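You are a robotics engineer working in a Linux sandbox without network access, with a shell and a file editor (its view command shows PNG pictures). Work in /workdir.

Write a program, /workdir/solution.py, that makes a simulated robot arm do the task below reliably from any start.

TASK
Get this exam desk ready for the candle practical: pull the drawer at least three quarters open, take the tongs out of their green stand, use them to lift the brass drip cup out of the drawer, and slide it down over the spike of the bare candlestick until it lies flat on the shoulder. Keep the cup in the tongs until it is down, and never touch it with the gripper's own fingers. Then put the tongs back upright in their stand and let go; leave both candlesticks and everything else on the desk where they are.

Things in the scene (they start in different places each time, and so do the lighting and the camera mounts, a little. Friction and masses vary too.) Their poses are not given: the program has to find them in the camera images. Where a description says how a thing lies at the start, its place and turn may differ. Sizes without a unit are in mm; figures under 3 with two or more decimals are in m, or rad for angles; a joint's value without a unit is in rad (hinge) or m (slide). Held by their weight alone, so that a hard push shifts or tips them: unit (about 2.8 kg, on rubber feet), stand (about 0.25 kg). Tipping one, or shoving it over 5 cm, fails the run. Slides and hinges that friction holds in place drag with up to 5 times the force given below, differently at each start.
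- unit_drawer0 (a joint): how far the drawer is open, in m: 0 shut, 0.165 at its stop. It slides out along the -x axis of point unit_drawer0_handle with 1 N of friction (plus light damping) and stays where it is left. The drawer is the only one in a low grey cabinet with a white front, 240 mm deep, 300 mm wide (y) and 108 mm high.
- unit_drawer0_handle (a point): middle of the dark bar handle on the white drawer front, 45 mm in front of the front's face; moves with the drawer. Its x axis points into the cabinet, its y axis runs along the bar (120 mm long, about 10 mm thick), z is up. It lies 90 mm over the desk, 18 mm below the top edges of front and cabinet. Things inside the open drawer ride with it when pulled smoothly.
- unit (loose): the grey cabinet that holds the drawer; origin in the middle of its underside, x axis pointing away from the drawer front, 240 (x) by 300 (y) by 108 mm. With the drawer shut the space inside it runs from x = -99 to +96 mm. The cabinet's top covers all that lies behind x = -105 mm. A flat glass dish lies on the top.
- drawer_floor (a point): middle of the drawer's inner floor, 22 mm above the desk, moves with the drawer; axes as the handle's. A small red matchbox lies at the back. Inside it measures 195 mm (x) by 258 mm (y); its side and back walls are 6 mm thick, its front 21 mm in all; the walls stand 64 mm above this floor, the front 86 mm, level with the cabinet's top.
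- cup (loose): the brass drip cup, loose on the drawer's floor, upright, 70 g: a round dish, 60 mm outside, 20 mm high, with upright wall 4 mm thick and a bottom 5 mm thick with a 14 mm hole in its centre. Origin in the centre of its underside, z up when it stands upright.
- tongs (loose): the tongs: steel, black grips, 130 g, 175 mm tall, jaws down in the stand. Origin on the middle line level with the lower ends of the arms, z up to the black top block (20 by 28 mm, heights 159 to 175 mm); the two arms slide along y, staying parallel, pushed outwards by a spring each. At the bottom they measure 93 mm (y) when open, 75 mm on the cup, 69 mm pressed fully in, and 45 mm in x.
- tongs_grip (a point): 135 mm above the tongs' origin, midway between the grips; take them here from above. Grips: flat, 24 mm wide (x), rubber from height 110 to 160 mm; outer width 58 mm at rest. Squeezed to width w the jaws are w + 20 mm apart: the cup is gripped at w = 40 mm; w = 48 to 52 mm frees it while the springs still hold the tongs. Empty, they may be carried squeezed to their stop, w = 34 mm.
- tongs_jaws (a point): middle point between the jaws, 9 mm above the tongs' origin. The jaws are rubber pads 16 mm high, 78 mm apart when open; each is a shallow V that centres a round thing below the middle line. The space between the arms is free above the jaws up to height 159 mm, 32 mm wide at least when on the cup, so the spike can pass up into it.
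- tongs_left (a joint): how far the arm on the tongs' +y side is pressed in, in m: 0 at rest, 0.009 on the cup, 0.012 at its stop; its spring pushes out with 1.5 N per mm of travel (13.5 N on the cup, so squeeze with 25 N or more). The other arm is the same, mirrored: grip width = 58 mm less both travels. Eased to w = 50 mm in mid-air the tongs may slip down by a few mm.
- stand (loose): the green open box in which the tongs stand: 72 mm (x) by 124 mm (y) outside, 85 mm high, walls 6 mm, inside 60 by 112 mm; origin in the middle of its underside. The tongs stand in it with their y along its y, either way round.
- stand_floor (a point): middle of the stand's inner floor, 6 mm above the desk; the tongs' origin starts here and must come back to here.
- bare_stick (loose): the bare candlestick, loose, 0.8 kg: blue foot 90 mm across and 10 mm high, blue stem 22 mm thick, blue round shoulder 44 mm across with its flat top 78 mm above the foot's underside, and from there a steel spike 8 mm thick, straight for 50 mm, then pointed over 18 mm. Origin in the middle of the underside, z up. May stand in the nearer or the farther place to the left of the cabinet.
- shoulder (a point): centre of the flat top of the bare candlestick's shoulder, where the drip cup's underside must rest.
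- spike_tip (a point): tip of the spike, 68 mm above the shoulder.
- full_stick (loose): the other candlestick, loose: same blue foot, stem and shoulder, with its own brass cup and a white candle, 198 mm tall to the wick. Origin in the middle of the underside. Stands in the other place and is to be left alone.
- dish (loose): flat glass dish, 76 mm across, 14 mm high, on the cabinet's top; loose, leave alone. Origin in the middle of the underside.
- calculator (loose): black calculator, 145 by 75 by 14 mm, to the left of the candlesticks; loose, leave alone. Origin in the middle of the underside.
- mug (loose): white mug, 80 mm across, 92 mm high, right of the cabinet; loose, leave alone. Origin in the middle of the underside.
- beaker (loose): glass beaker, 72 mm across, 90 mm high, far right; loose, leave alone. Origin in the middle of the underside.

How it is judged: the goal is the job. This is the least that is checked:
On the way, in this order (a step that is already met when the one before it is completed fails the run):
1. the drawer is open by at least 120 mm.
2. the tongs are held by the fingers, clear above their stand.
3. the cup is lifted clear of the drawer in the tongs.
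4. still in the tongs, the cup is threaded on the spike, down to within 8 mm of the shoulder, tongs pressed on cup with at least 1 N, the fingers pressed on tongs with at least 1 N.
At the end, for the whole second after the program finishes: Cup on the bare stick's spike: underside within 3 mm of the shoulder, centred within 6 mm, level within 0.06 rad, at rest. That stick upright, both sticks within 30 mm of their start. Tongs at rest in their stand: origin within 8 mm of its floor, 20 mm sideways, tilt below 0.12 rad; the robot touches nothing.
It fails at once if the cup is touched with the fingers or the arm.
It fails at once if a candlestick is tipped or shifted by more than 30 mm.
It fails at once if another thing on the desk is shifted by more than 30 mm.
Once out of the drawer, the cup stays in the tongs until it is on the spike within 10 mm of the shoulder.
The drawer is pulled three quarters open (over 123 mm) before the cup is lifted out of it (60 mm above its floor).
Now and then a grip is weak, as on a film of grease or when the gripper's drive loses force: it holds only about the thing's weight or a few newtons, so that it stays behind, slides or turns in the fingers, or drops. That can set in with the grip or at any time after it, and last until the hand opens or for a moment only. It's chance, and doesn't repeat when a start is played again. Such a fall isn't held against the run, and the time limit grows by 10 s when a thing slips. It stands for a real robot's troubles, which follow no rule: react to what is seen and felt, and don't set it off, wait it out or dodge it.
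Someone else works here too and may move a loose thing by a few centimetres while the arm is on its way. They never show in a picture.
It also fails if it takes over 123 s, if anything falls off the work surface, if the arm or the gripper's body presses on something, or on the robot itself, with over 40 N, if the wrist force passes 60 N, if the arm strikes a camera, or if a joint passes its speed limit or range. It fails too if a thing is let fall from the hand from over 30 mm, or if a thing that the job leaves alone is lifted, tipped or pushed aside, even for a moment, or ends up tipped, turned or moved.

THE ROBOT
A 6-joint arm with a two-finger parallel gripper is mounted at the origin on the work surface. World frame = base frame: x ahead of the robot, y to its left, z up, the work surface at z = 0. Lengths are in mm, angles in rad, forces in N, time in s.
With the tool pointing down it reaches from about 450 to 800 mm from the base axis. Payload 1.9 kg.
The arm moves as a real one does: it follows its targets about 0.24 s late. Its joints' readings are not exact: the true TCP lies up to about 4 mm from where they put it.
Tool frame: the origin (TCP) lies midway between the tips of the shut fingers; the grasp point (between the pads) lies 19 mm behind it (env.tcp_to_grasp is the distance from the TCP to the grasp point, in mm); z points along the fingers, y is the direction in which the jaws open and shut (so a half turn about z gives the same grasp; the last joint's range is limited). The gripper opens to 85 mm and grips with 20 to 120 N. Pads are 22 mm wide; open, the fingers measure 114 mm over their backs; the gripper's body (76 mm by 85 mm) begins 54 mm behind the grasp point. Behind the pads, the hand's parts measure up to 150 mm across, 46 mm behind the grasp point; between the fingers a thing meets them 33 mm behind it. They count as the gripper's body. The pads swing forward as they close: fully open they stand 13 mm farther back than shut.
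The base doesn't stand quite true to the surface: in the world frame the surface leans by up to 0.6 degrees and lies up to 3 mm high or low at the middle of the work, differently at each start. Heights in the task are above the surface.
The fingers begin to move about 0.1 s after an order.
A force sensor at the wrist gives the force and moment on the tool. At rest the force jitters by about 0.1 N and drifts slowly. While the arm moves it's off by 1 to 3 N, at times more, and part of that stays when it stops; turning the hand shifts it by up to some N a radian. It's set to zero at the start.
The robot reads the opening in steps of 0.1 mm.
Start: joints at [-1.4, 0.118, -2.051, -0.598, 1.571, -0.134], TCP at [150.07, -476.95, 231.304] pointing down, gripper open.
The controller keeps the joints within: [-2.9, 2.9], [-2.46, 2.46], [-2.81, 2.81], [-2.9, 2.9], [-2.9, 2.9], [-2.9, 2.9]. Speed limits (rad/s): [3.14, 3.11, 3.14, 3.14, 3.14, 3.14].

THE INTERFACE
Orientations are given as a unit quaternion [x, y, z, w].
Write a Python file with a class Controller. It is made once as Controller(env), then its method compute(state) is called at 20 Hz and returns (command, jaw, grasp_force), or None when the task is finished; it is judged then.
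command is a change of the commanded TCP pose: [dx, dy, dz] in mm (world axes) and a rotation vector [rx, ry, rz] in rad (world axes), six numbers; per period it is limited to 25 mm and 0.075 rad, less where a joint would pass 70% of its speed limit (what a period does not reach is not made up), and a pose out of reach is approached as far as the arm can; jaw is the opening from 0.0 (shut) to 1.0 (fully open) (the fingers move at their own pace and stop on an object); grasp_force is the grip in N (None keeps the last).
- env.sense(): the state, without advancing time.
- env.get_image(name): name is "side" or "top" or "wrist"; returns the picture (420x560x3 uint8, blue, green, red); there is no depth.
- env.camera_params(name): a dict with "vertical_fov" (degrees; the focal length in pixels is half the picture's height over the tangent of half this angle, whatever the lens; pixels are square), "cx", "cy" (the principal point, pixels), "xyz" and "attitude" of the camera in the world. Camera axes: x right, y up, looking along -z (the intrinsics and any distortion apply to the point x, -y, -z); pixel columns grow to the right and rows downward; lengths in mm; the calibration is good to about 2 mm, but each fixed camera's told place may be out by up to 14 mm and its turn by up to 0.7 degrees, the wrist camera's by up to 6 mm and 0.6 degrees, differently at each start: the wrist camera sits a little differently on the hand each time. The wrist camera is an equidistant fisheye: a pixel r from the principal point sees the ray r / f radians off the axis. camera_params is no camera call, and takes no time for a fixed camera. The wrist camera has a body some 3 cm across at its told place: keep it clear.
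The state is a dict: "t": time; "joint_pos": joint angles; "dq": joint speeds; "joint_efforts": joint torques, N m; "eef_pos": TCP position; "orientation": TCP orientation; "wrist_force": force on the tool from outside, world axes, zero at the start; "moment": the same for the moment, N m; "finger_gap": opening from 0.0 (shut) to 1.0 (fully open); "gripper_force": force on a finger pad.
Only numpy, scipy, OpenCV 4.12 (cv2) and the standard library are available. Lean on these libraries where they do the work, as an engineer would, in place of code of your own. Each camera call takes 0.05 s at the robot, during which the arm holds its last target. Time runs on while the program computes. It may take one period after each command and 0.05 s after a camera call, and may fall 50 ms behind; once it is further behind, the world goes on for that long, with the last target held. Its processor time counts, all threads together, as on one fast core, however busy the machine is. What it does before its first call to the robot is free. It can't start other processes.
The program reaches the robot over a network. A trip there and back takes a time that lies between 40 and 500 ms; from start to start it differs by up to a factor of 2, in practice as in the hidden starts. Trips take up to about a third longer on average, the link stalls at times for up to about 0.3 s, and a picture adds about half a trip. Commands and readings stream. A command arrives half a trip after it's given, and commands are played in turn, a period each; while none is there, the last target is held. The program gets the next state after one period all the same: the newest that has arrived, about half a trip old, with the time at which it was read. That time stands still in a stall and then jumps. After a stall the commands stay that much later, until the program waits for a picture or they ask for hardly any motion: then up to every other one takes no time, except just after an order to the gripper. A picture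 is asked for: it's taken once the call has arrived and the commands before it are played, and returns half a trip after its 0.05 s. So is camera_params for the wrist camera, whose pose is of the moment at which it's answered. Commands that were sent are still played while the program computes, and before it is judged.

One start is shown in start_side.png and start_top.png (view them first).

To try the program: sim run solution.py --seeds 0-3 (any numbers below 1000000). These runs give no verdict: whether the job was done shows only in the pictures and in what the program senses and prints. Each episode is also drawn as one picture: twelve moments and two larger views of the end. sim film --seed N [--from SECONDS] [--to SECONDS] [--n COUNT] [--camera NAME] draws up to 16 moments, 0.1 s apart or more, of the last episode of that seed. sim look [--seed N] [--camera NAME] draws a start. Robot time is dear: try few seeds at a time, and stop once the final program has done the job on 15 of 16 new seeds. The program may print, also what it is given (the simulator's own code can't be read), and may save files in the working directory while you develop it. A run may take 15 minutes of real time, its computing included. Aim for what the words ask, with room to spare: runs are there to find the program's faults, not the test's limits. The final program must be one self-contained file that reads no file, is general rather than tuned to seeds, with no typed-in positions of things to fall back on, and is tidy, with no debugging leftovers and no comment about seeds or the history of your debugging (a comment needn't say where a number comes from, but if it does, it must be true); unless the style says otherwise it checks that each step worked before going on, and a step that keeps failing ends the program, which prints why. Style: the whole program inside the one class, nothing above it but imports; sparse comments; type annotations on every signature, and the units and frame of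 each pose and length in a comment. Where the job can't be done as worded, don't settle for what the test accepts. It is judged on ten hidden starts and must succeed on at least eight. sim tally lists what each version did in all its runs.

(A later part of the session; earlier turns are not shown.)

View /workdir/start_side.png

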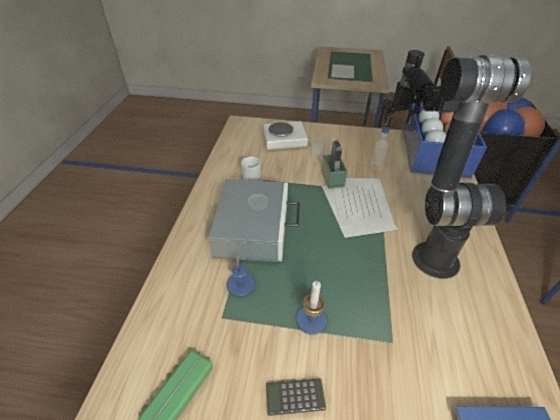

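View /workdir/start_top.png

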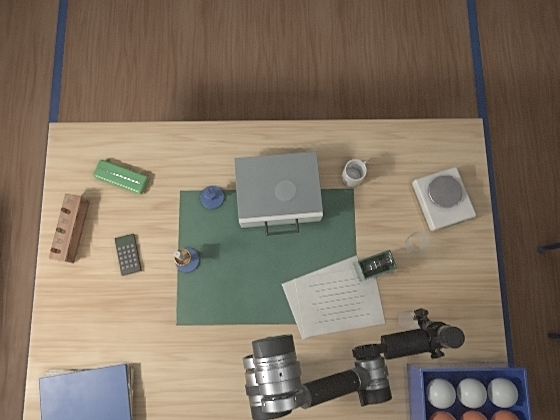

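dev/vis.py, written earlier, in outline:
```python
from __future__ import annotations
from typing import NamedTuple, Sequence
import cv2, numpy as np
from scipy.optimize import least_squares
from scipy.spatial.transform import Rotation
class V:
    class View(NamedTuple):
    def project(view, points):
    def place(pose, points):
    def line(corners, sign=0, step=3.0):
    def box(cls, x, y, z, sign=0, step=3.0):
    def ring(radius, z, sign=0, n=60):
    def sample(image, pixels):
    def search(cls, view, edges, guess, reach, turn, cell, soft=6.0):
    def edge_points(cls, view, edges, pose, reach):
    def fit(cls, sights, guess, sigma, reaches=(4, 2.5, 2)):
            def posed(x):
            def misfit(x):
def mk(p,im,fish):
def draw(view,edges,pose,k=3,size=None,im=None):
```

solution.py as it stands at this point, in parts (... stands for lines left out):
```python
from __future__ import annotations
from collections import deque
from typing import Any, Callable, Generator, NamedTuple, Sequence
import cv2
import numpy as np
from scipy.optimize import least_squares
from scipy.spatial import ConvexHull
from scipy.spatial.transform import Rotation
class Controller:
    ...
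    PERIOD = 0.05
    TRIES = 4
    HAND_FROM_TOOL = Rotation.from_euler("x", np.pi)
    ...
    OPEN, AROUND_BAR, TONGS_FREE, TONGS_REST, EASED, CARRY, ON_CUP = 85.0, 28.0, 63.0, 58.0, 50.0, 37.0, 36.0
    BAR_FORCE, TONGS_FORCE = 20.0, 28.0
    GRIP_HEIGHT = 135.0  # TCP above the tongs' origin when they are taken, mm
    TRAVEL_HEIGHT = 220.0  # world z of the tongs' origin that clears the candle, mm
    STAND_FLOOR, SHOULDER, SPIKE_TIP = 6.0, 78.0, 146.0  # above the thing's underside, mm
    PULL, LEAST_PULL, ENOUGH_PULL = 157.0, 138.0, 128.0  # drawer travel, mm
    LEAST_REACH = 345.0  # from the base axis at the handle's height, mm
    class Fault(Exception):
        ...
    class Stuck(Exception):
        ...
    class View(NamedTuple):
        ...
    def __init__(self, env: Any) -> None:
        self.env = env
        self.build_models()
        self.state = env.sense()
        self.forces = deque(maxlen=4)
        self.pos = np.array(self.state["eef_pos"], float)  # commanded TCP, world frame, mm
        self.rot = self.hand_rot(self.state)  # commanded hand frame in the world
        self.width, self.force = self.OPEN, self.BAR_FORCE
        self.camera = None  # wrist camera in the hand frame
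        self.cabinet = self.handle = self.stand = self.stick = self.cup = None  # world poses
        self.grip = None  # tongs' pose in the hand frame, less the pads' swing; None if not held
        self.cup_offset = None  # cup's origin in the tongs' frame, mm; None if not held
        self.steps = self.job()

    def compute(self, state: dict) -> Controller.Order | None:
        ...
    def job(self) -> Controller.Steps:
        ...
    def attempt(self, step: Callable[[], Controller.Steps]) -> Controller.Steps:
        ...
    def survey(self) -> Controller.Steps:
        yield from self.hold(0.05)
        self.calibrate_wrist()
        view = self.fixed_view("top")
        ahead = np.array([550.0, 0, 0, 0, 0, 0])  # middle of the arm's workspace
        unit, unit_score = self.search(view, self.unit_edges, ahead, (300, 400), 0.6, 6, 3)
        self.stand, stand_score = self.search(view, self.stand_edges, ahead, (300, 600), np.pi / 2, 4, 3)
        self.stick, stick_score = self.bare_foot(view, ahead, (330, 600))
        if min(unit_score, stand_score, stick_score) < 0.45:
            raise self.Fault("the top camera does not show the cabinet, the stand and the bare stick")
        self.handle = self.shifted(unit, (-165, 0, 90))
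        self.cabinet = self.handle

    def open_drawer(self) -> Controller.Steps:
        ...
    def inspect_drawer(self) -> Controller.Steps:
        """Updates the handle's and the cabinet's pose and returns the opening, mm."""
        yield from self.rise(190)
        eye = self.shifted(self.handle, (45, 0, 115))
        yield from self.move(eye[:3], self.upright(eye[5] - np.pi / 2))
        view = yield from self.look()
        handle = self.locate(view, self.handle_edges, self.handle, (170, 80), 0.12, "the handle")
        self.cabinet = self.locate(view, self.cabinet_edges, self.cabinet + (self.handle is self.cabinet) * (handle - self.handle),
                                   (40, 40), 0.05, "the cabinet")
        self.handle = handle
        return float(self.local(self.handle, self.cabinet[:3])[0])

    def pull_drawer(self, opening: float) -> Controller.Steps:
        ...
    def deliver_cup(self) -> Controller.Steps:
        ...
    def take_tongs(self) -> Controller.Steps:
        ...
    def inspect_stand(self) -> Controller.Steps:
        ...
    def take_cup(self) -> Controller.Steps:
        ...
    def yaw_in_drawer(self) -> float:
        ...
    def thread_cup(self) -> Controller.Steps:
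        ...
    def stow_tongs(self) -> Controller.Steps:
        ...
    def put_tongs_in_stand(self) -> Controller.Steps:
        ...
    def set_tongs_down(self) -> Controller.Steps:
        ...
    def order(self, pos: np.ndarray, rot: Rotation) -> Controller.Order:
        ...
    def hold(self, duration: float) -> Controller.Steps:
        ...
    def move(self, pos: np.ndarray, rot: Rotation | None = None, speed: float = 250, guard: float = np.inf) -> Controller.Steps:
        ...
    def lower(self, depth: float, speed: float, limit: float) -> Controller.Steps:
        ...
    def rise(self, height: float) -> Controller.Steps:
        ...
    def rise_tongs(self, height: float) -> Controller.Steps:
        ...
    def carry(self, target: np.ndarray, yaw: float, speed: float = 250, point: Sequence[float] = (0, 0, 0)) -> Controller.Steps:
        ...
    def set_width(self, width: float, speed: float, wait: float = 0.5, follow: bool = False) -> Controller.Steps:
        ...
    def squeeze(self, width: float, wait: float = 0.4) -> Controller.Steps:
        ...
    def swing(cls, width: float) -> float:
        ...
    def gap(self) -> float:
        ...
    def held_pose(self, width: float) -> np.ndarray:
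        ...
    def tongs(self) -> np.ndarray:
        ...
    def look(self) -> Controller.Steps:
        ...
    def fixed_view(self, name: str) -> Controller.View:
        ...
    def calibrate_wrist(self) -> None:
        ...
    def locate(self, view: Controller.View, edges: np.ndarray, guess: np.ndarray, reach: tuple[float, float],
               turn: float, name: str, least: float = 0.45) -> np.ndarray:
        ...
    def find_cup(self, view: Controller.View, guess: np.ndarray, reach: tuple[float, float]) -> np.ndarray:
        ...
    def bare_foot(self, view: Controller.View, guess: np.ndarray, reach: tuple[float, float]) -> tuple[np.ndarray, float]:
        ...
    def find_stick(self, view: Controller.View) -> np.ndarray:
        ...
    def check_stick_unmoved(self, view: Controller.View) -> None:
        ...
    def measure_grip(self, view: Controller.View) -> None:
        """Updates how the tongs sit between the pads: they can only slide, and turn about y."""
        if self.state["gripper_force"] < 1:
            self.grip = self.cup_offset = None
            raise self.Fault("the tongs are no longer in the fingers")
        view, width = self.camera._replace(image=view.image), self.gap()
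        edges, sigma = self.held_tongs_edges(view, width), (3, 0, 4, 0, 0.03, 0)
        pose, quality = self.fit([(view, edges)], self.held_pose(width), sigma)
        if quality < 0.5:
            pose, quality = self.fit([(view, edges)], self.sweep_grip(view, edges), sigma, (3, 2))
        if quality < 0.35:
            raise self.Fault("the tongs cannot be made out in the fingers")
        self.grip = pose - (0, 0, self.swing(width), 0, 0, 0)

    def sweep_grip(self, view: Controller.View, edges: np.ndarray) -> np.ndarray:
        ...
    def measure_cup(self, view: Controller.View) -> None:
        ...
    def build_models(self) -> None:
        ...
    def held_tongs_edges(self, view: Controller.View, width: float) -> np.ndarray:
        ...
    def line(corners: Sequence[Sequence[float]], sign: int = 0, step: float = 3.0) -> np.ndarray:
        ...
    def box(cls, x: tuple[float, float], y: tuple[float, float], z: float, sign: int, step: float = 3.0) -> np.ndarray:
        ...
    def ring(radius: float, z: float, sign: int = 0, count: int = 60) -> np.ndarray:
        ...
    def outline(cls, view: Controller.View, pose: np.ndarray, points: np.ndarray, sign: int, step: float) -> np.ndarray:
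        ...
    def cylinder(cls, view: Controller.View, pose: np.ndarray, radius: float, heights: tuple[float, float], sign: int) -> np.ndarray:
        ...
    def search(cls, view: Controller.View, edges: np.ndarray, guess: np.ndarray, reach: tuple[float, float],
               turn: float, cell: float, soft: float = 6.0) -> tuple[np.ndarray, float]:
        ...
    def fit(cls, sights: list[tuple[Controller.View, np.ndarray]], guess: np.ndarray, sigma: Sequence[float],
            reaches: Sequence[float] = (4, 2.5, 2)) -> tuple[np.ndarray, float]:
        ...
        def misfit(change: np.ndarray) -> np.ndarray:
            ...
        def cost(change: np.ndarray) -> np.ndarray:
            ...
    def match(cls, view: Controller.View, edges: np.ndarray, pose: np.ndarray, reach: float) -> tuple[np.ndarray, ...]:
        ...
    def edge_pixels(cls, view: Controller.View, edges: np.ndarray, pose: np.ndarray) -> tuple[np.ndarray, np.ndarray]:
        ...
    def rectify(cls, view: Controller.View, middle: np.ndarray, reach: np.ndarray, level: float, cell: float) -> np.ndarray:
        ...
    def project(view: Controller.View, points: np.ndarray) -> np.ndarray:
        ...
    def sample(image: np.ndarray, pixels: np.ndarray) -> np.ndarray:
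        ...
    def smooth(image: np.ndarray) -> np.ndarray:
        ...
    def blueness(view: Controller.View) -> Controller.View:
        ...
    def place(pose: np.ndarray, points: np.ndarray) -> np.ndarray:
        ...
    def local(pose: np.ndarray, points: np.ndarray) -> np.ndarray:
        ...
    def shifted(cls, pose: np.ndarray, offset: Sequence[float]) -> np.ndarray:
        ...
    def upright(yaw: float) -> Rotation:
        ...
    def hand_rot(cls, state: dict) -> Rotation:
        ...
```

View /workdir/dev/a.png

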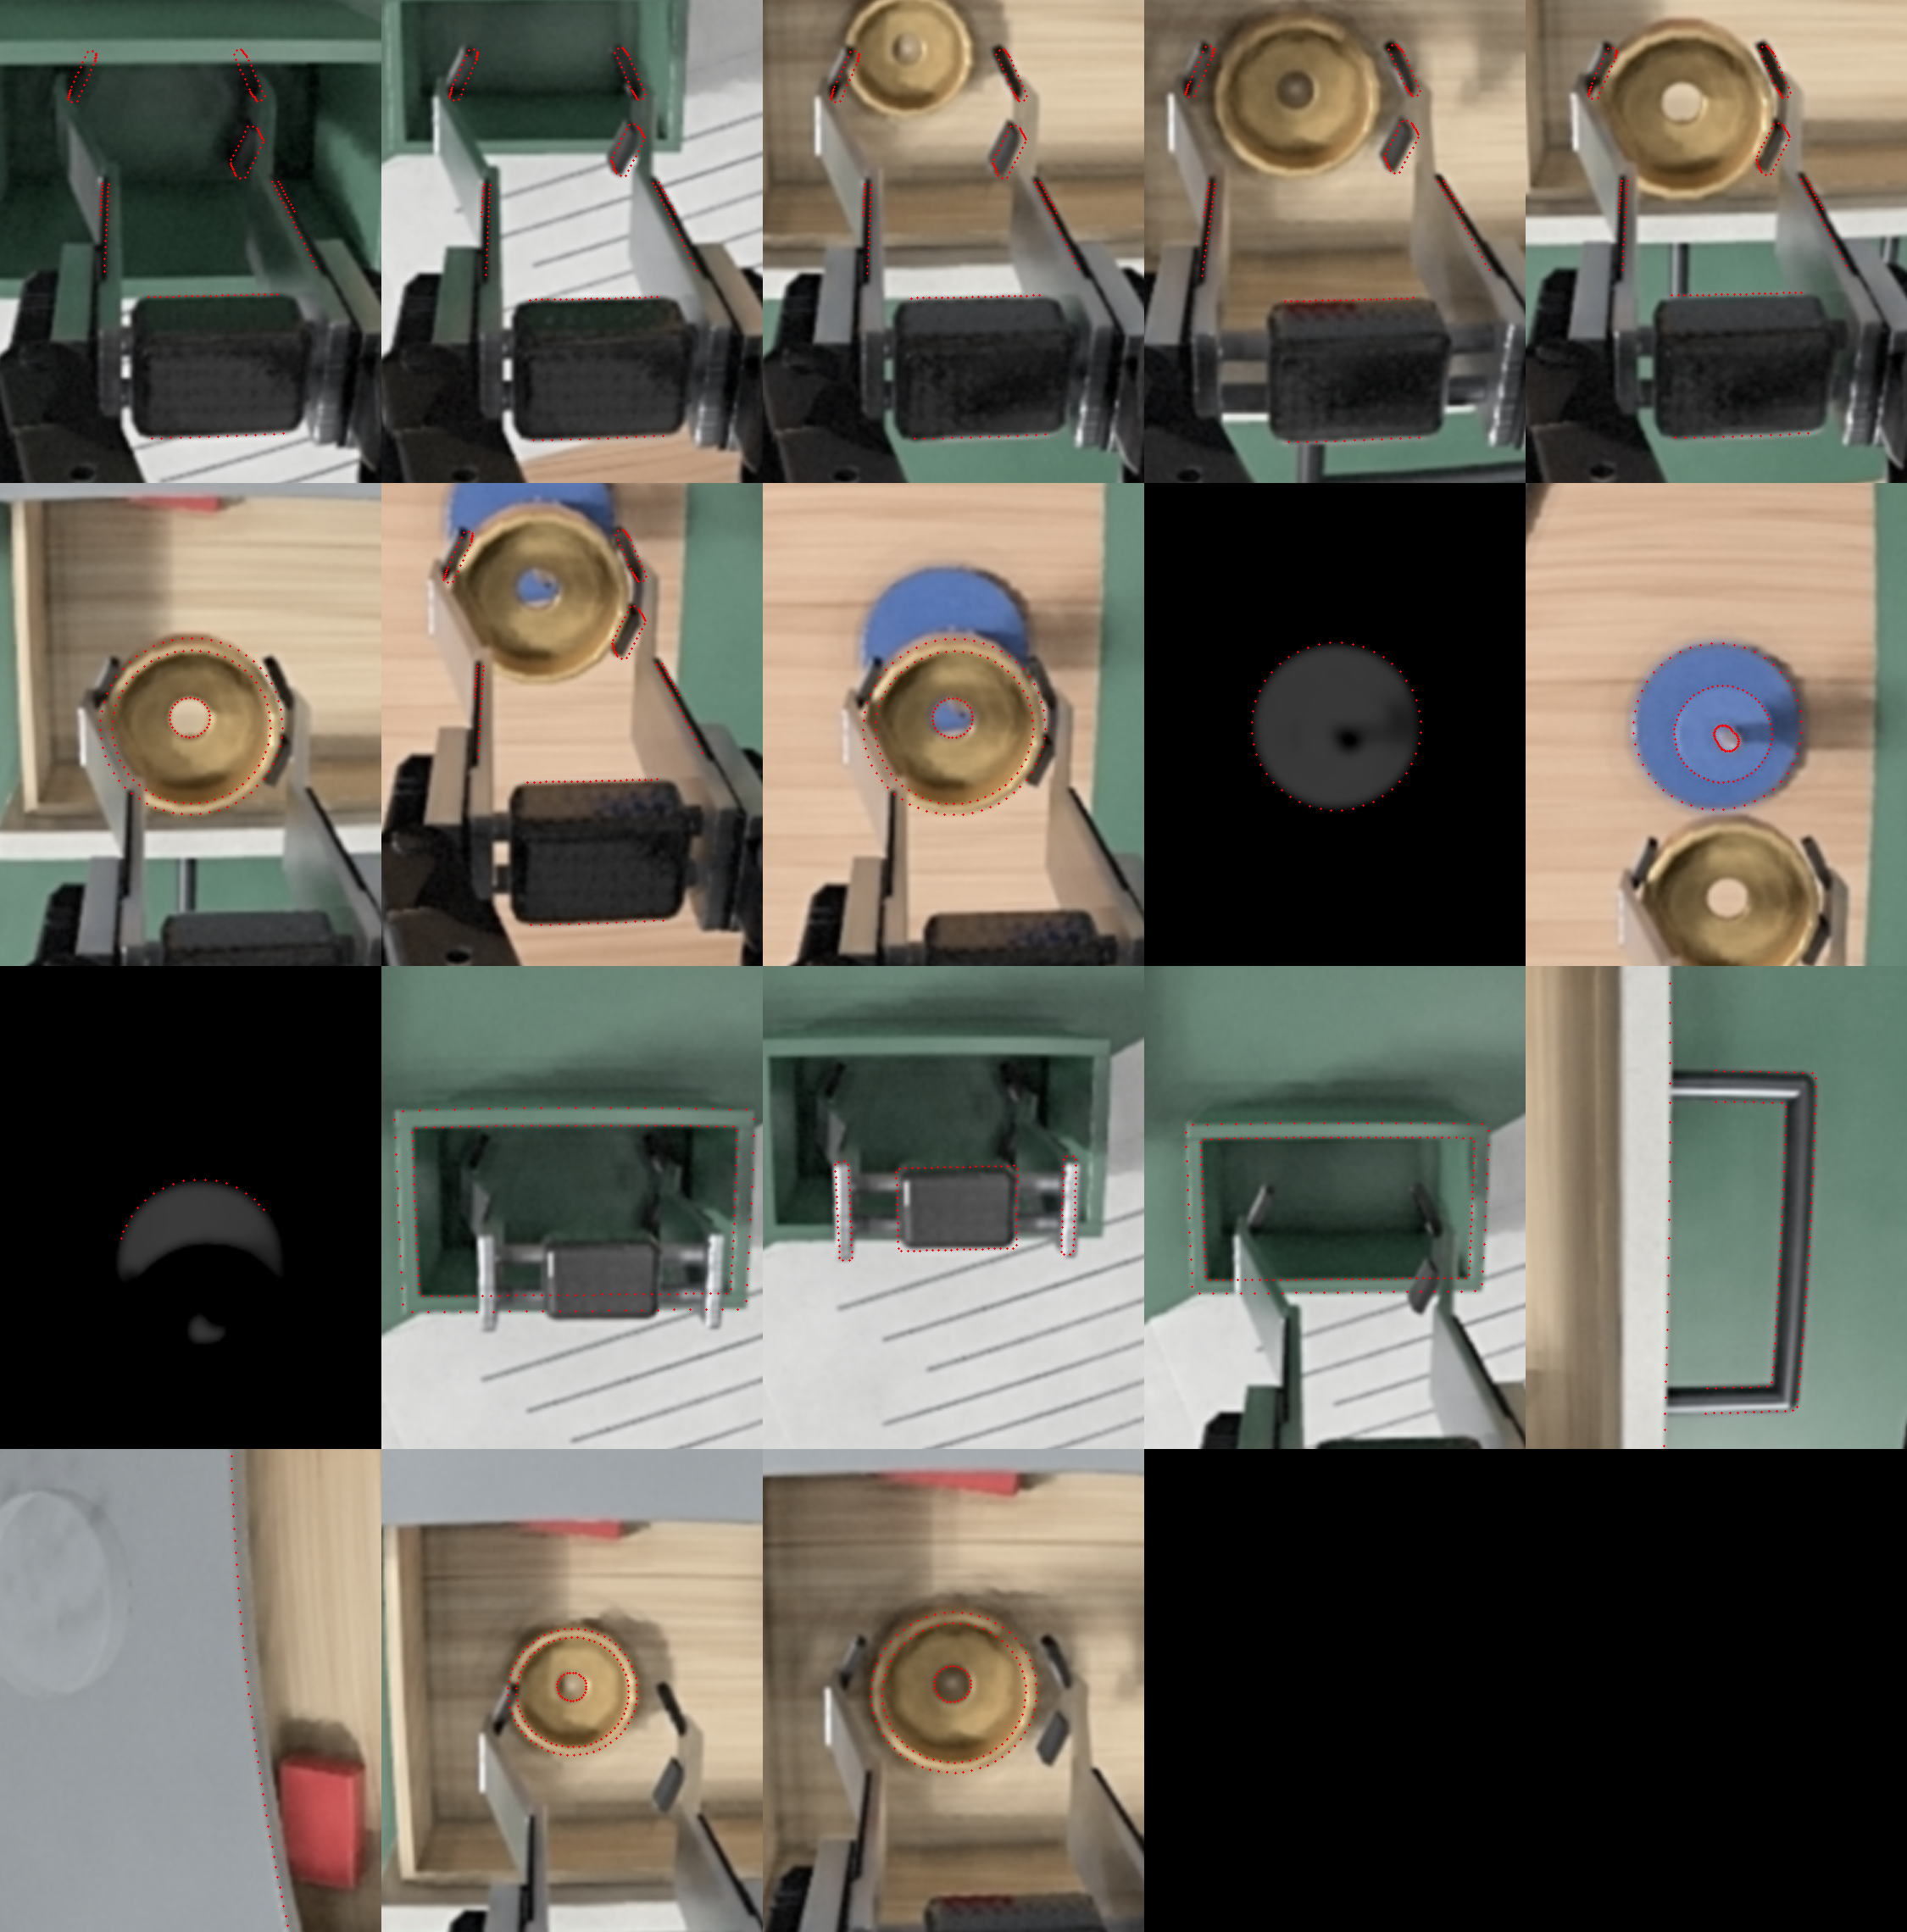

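```bash
cd /workdir; python3 - <<'E'
s=open('solution.py').read()
s=s.replace("""        self.stand, stand_score = self.search(view, self.stand_edges, ahead, (300, 600), np.pi / 2, 4, 3)
        self.stick, stick_score = self.bare_foot(view, ahead, (330, 600))
""","""        self.stick, stick_score = self.bare_foot(view, ahead, (330, 600))
        # The handle would pass for the stand's dark opening, so it is painted out.
        handle = self.place(unit, self.box((-185, -100), (-80, 80), 90, 0, 500)[:, :3])
        cv2.fillConvexPoly(view.image, np.int32(self.project(view, handle)), (128, 128, 128))
        self.stand, stand_score = self.search(view, self.stand_edges, ahead, (300, 600), np.pi / 2, 4, 3)
""".replace("self.box((-185, -100), (-80, 80), 90, 0, 500)[:, :3]","np.array([(-190, -90, 90), (-60, -90, 90), (-60, 90, 90), (-190, 90, 90)])"))
s=s.replace("        self.cabinet = self.handle\n","")
s=s.replace("""        handle = self.locate(view, self.handle_edges, self.handle, (170, 80), 0.12, "the handle")
        self.cabinet = self.locate(view, self.cabinet_edges, self.cabinet + (self.handle is self.cabinet) * (handle - self.handle),
                                   (40, 40), 0.05, "the cabinet")
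        self.handle = handle
""","""        self.handle = self.locate(view, self.handle_edges, self.handle, (170, 80), 0.12, "the handle")
        if self.cabinet is None:
            self.cabinet = self.handle
        else:
            self.cabinet = self.locate(view, self.cabinet_edges, self.cabinet, (40, 40), 0.05, "the cabinet")
""")
s=s.replace("(3, 0, 4, 0, 0.03, 0)","(3, 2, 4, 0.008, 0.03, 0)")
s=s.replace("they can only slide, and turn about y.","they can slide, and turn about y.")
open('solution.py','w').write(s)
E
cat > dev/wrap.py <<'E'

import pickle as _pk, time as _tm
_Base = Controller
class Controller(_Base):
    _L = []
    def __init__(s, env):
        s._f = '/workdir/dev/rec/%d.pkl' % (_tm.time_ns() // 1000 % 10**11); print('rec', s._f)
        s._fh = open(s._f, 'wb'); _Base._me = s; s._buf = []; s._n = 0
        class E:
            sense = staticmethod(env.sense); camera_params = staticmethod(env.camera_params)
            def get_image(_, n):
                im = env.get_image(n); s._n += 1; s._w(('img', n, im, env.sense())); return im
        super().__init__(E())
    def _w(s, x):
        _pk.dump(x, s._fh); s._fh.flush()
    def compute(s, st):
        o = super().compute(st)
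        s._w(('st', st, s.pos, s.width, s._where()))
        return o
    def _where(s):
        g = s.steps; n = []
        while g is not None and hasattr(g, 'gi_code'):
            n.append(g.gi_code.co_name); g = g.gi_yieldfrom
        return '/'.join(x for x in n if x not in ('job', 'attempt'))
    @classmethod
    def fit(c, si, *a, **k):
        import sys
        p, q = super().fit(si, *a, **k); s = _Base._me
        f = sys._getframe(1); who = f.f_code.co_name + (':' + f.f_locals['name'] if 'name' in f.f_locals else '')
        s._w(('fit', who, s.state['t'], p, q, np.vstack([c.project(v, c.place(p, e[:, :3])) for v, e in si])))
        return p, q
    @classmethod
    def search(c, *a, **k):
        import sys
        p, q = super().search(*a, **k); _Base._me._w(('search', sys._getframe(1).f_code.co_name, p, q)); return p, q
E
cat > dev/go.sh <<'E'
cd /workdir; mkdir -p dev/rec; cat solution.py dev/wrap.py > dev/rec_solution.py
sim run dev/rec_solution.py --seeds $1 | tee dev/last.txt
python3 - <<'P'
import re,os
t=open('/workdir/dev/last.txt').read()
for m in re.finditer(r'seed (\d+):.*?rec (\S+)',t,re.S): os.replace(m[2],'/workdir/dev/rec/s%s.pkl'%m[1])
P
E
cat > dev/rep.py <<'E'
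import pickle,sys,cv2,numpy as np
np.set_printoptions(precision=1,suppress=True,linewidth=200)
def load(s):
    f=open('/workdir/dev/rec/s%s.pkl'%s,'rb');L=[]
    while True:
        try:L.append(pickle.load(f))
        except Exception:return L
if __name__=='__main__':
    L=load(sys.argv[1]);T=[];last=None;ph=None;mx=np.zeros(3)
    for x in L:
        if x[0]=='img':
            cur=x[2].copy();cur=cv2.resize(cur,None,fx=2,fy=2,interpolation=cv2.INTER_CUBIC);T.append((cur,x[3]['t'],x[1]))
        elif x[0]=='fit':
            print('      %5.1f %-24s'%(x[2],x[1]),x[3][:3],np.degrees(x[3][3:]),round(x[4],2))
            for u in x[5]:cv2.circle(cur,tuple(np.rint(u*2+.5).astype(int)),1,(0,0,255),-1)
        elif x[0]=='search' and '-s' in sys.argv: print('            search',x[1],x[2][:3],round(x[3],2))
        elif x[0]=='st':
            F=x[1]['wrist_force'];mx=np.where(np.abs(F)>np.abs(mx),F,mx)
            if x[4]!=ph and '-p' in sys.argv: print('%5.1f'%x[1]['t'],x[4],x[2],'gap %.1f gf %.1f'%(x[1]['finger_gap']*85,x[1]['gripper_force']),'peak before',mx);mx=np.zeros(3)
            ph=x[4]
    from vis import tile
    o=[]
    for im,t,n in T:
        if n!='wrist':continue
        im=cv2.resize(im[100:760,260:920],(460,460),interpolation=cv2.INTER_AREA);cv2.putText(im,'%.1f'%t,(5,20),0,.7,(0,255,255),2);o.append(im)
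    tile(o[1:],4,'/workdir/dev/a.png')
E
bash dev/go.sh 0-1; python3 dev/rep.py 1 -p
```

View /workdir/dev/a.png

```text
seed 0: ran (82.89 s, 1.51 s of it while the program computed)
  peaks (forces smoothed over 0.04 s; joint_speed as a share of its limit): {'wrist_N': 37.37, 'joint_speed': 0.52}
  printed:
    rec /workdir/dev/rec/14149272367.pkl
    10.8 s, open_drawer: the hand met an unexpected force
    Done: the cup lies on the shoulder and the tongs are in their stand.
seed 1: ran (9.76 s, 0.91 s of it while the program computed)
  peaks (forces smoothed over 0.04 s; joint_speed as a share of its limit): {'wrist_N': 0.56, 'joint_speed': 0.34}
  printed:
    rec /workdir/dev/rec/14149272421.pkl
    5.2 s, open_drawer: the handle is not to be seen
    6.2 s, open_drawer: the handle is not to be seen
    7.2 s, open_drawer: the handle is not to be seen
    8.2 s, open_drawer: the handle is not to be seen
    Giving up: it keeps failing in open_drawer: the handle is not to be seen
seed 0 drawn, picture: /workdir/pics/film_19_0.png
seed 1 drawn, picture: /workdir/pics/film_19_1.png
2 run
  0.0 survey/hold [ 150.  -476.7  230.8] gap 85.0 gf 0.0 peak before [0. 0. 0.]
        0.0 calibrate_wrist          [-2.4  4.5  0.7] [0.  0.  0.1] 0.96
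  0.0 open_drawer/inspect_drawer/move [ 150.3 -476.3  230.8] gap 85.0 gf 0.0 peak before [0. 0. 0.]
  4.3 open_drawer/inspect_drawer/look/hold [544.9 123.6 205. ] gap 85.0 gf 0.0 peak before [ 2.4 -1.8 -3.2]
        5.2 locate:the handle        [509.   99.   88.6] [0. 0. 4.] 0.34
        6.2 locate:the handle        [508.1  98.4  88.9] [0.  0.  4.3] 0.33
        7.2 locate:the handle        [508.5  98.6  88.3] [0. 0. 4.] 0.34
        8.2 locate:the handle        [508.3  98.4  88.8] [0.  0.  4.2] 0.33
  7.8  [544.9 123.6 205. ] gap 85.0 gf 0.0 peak before [1.5 0.6 1.5]
```

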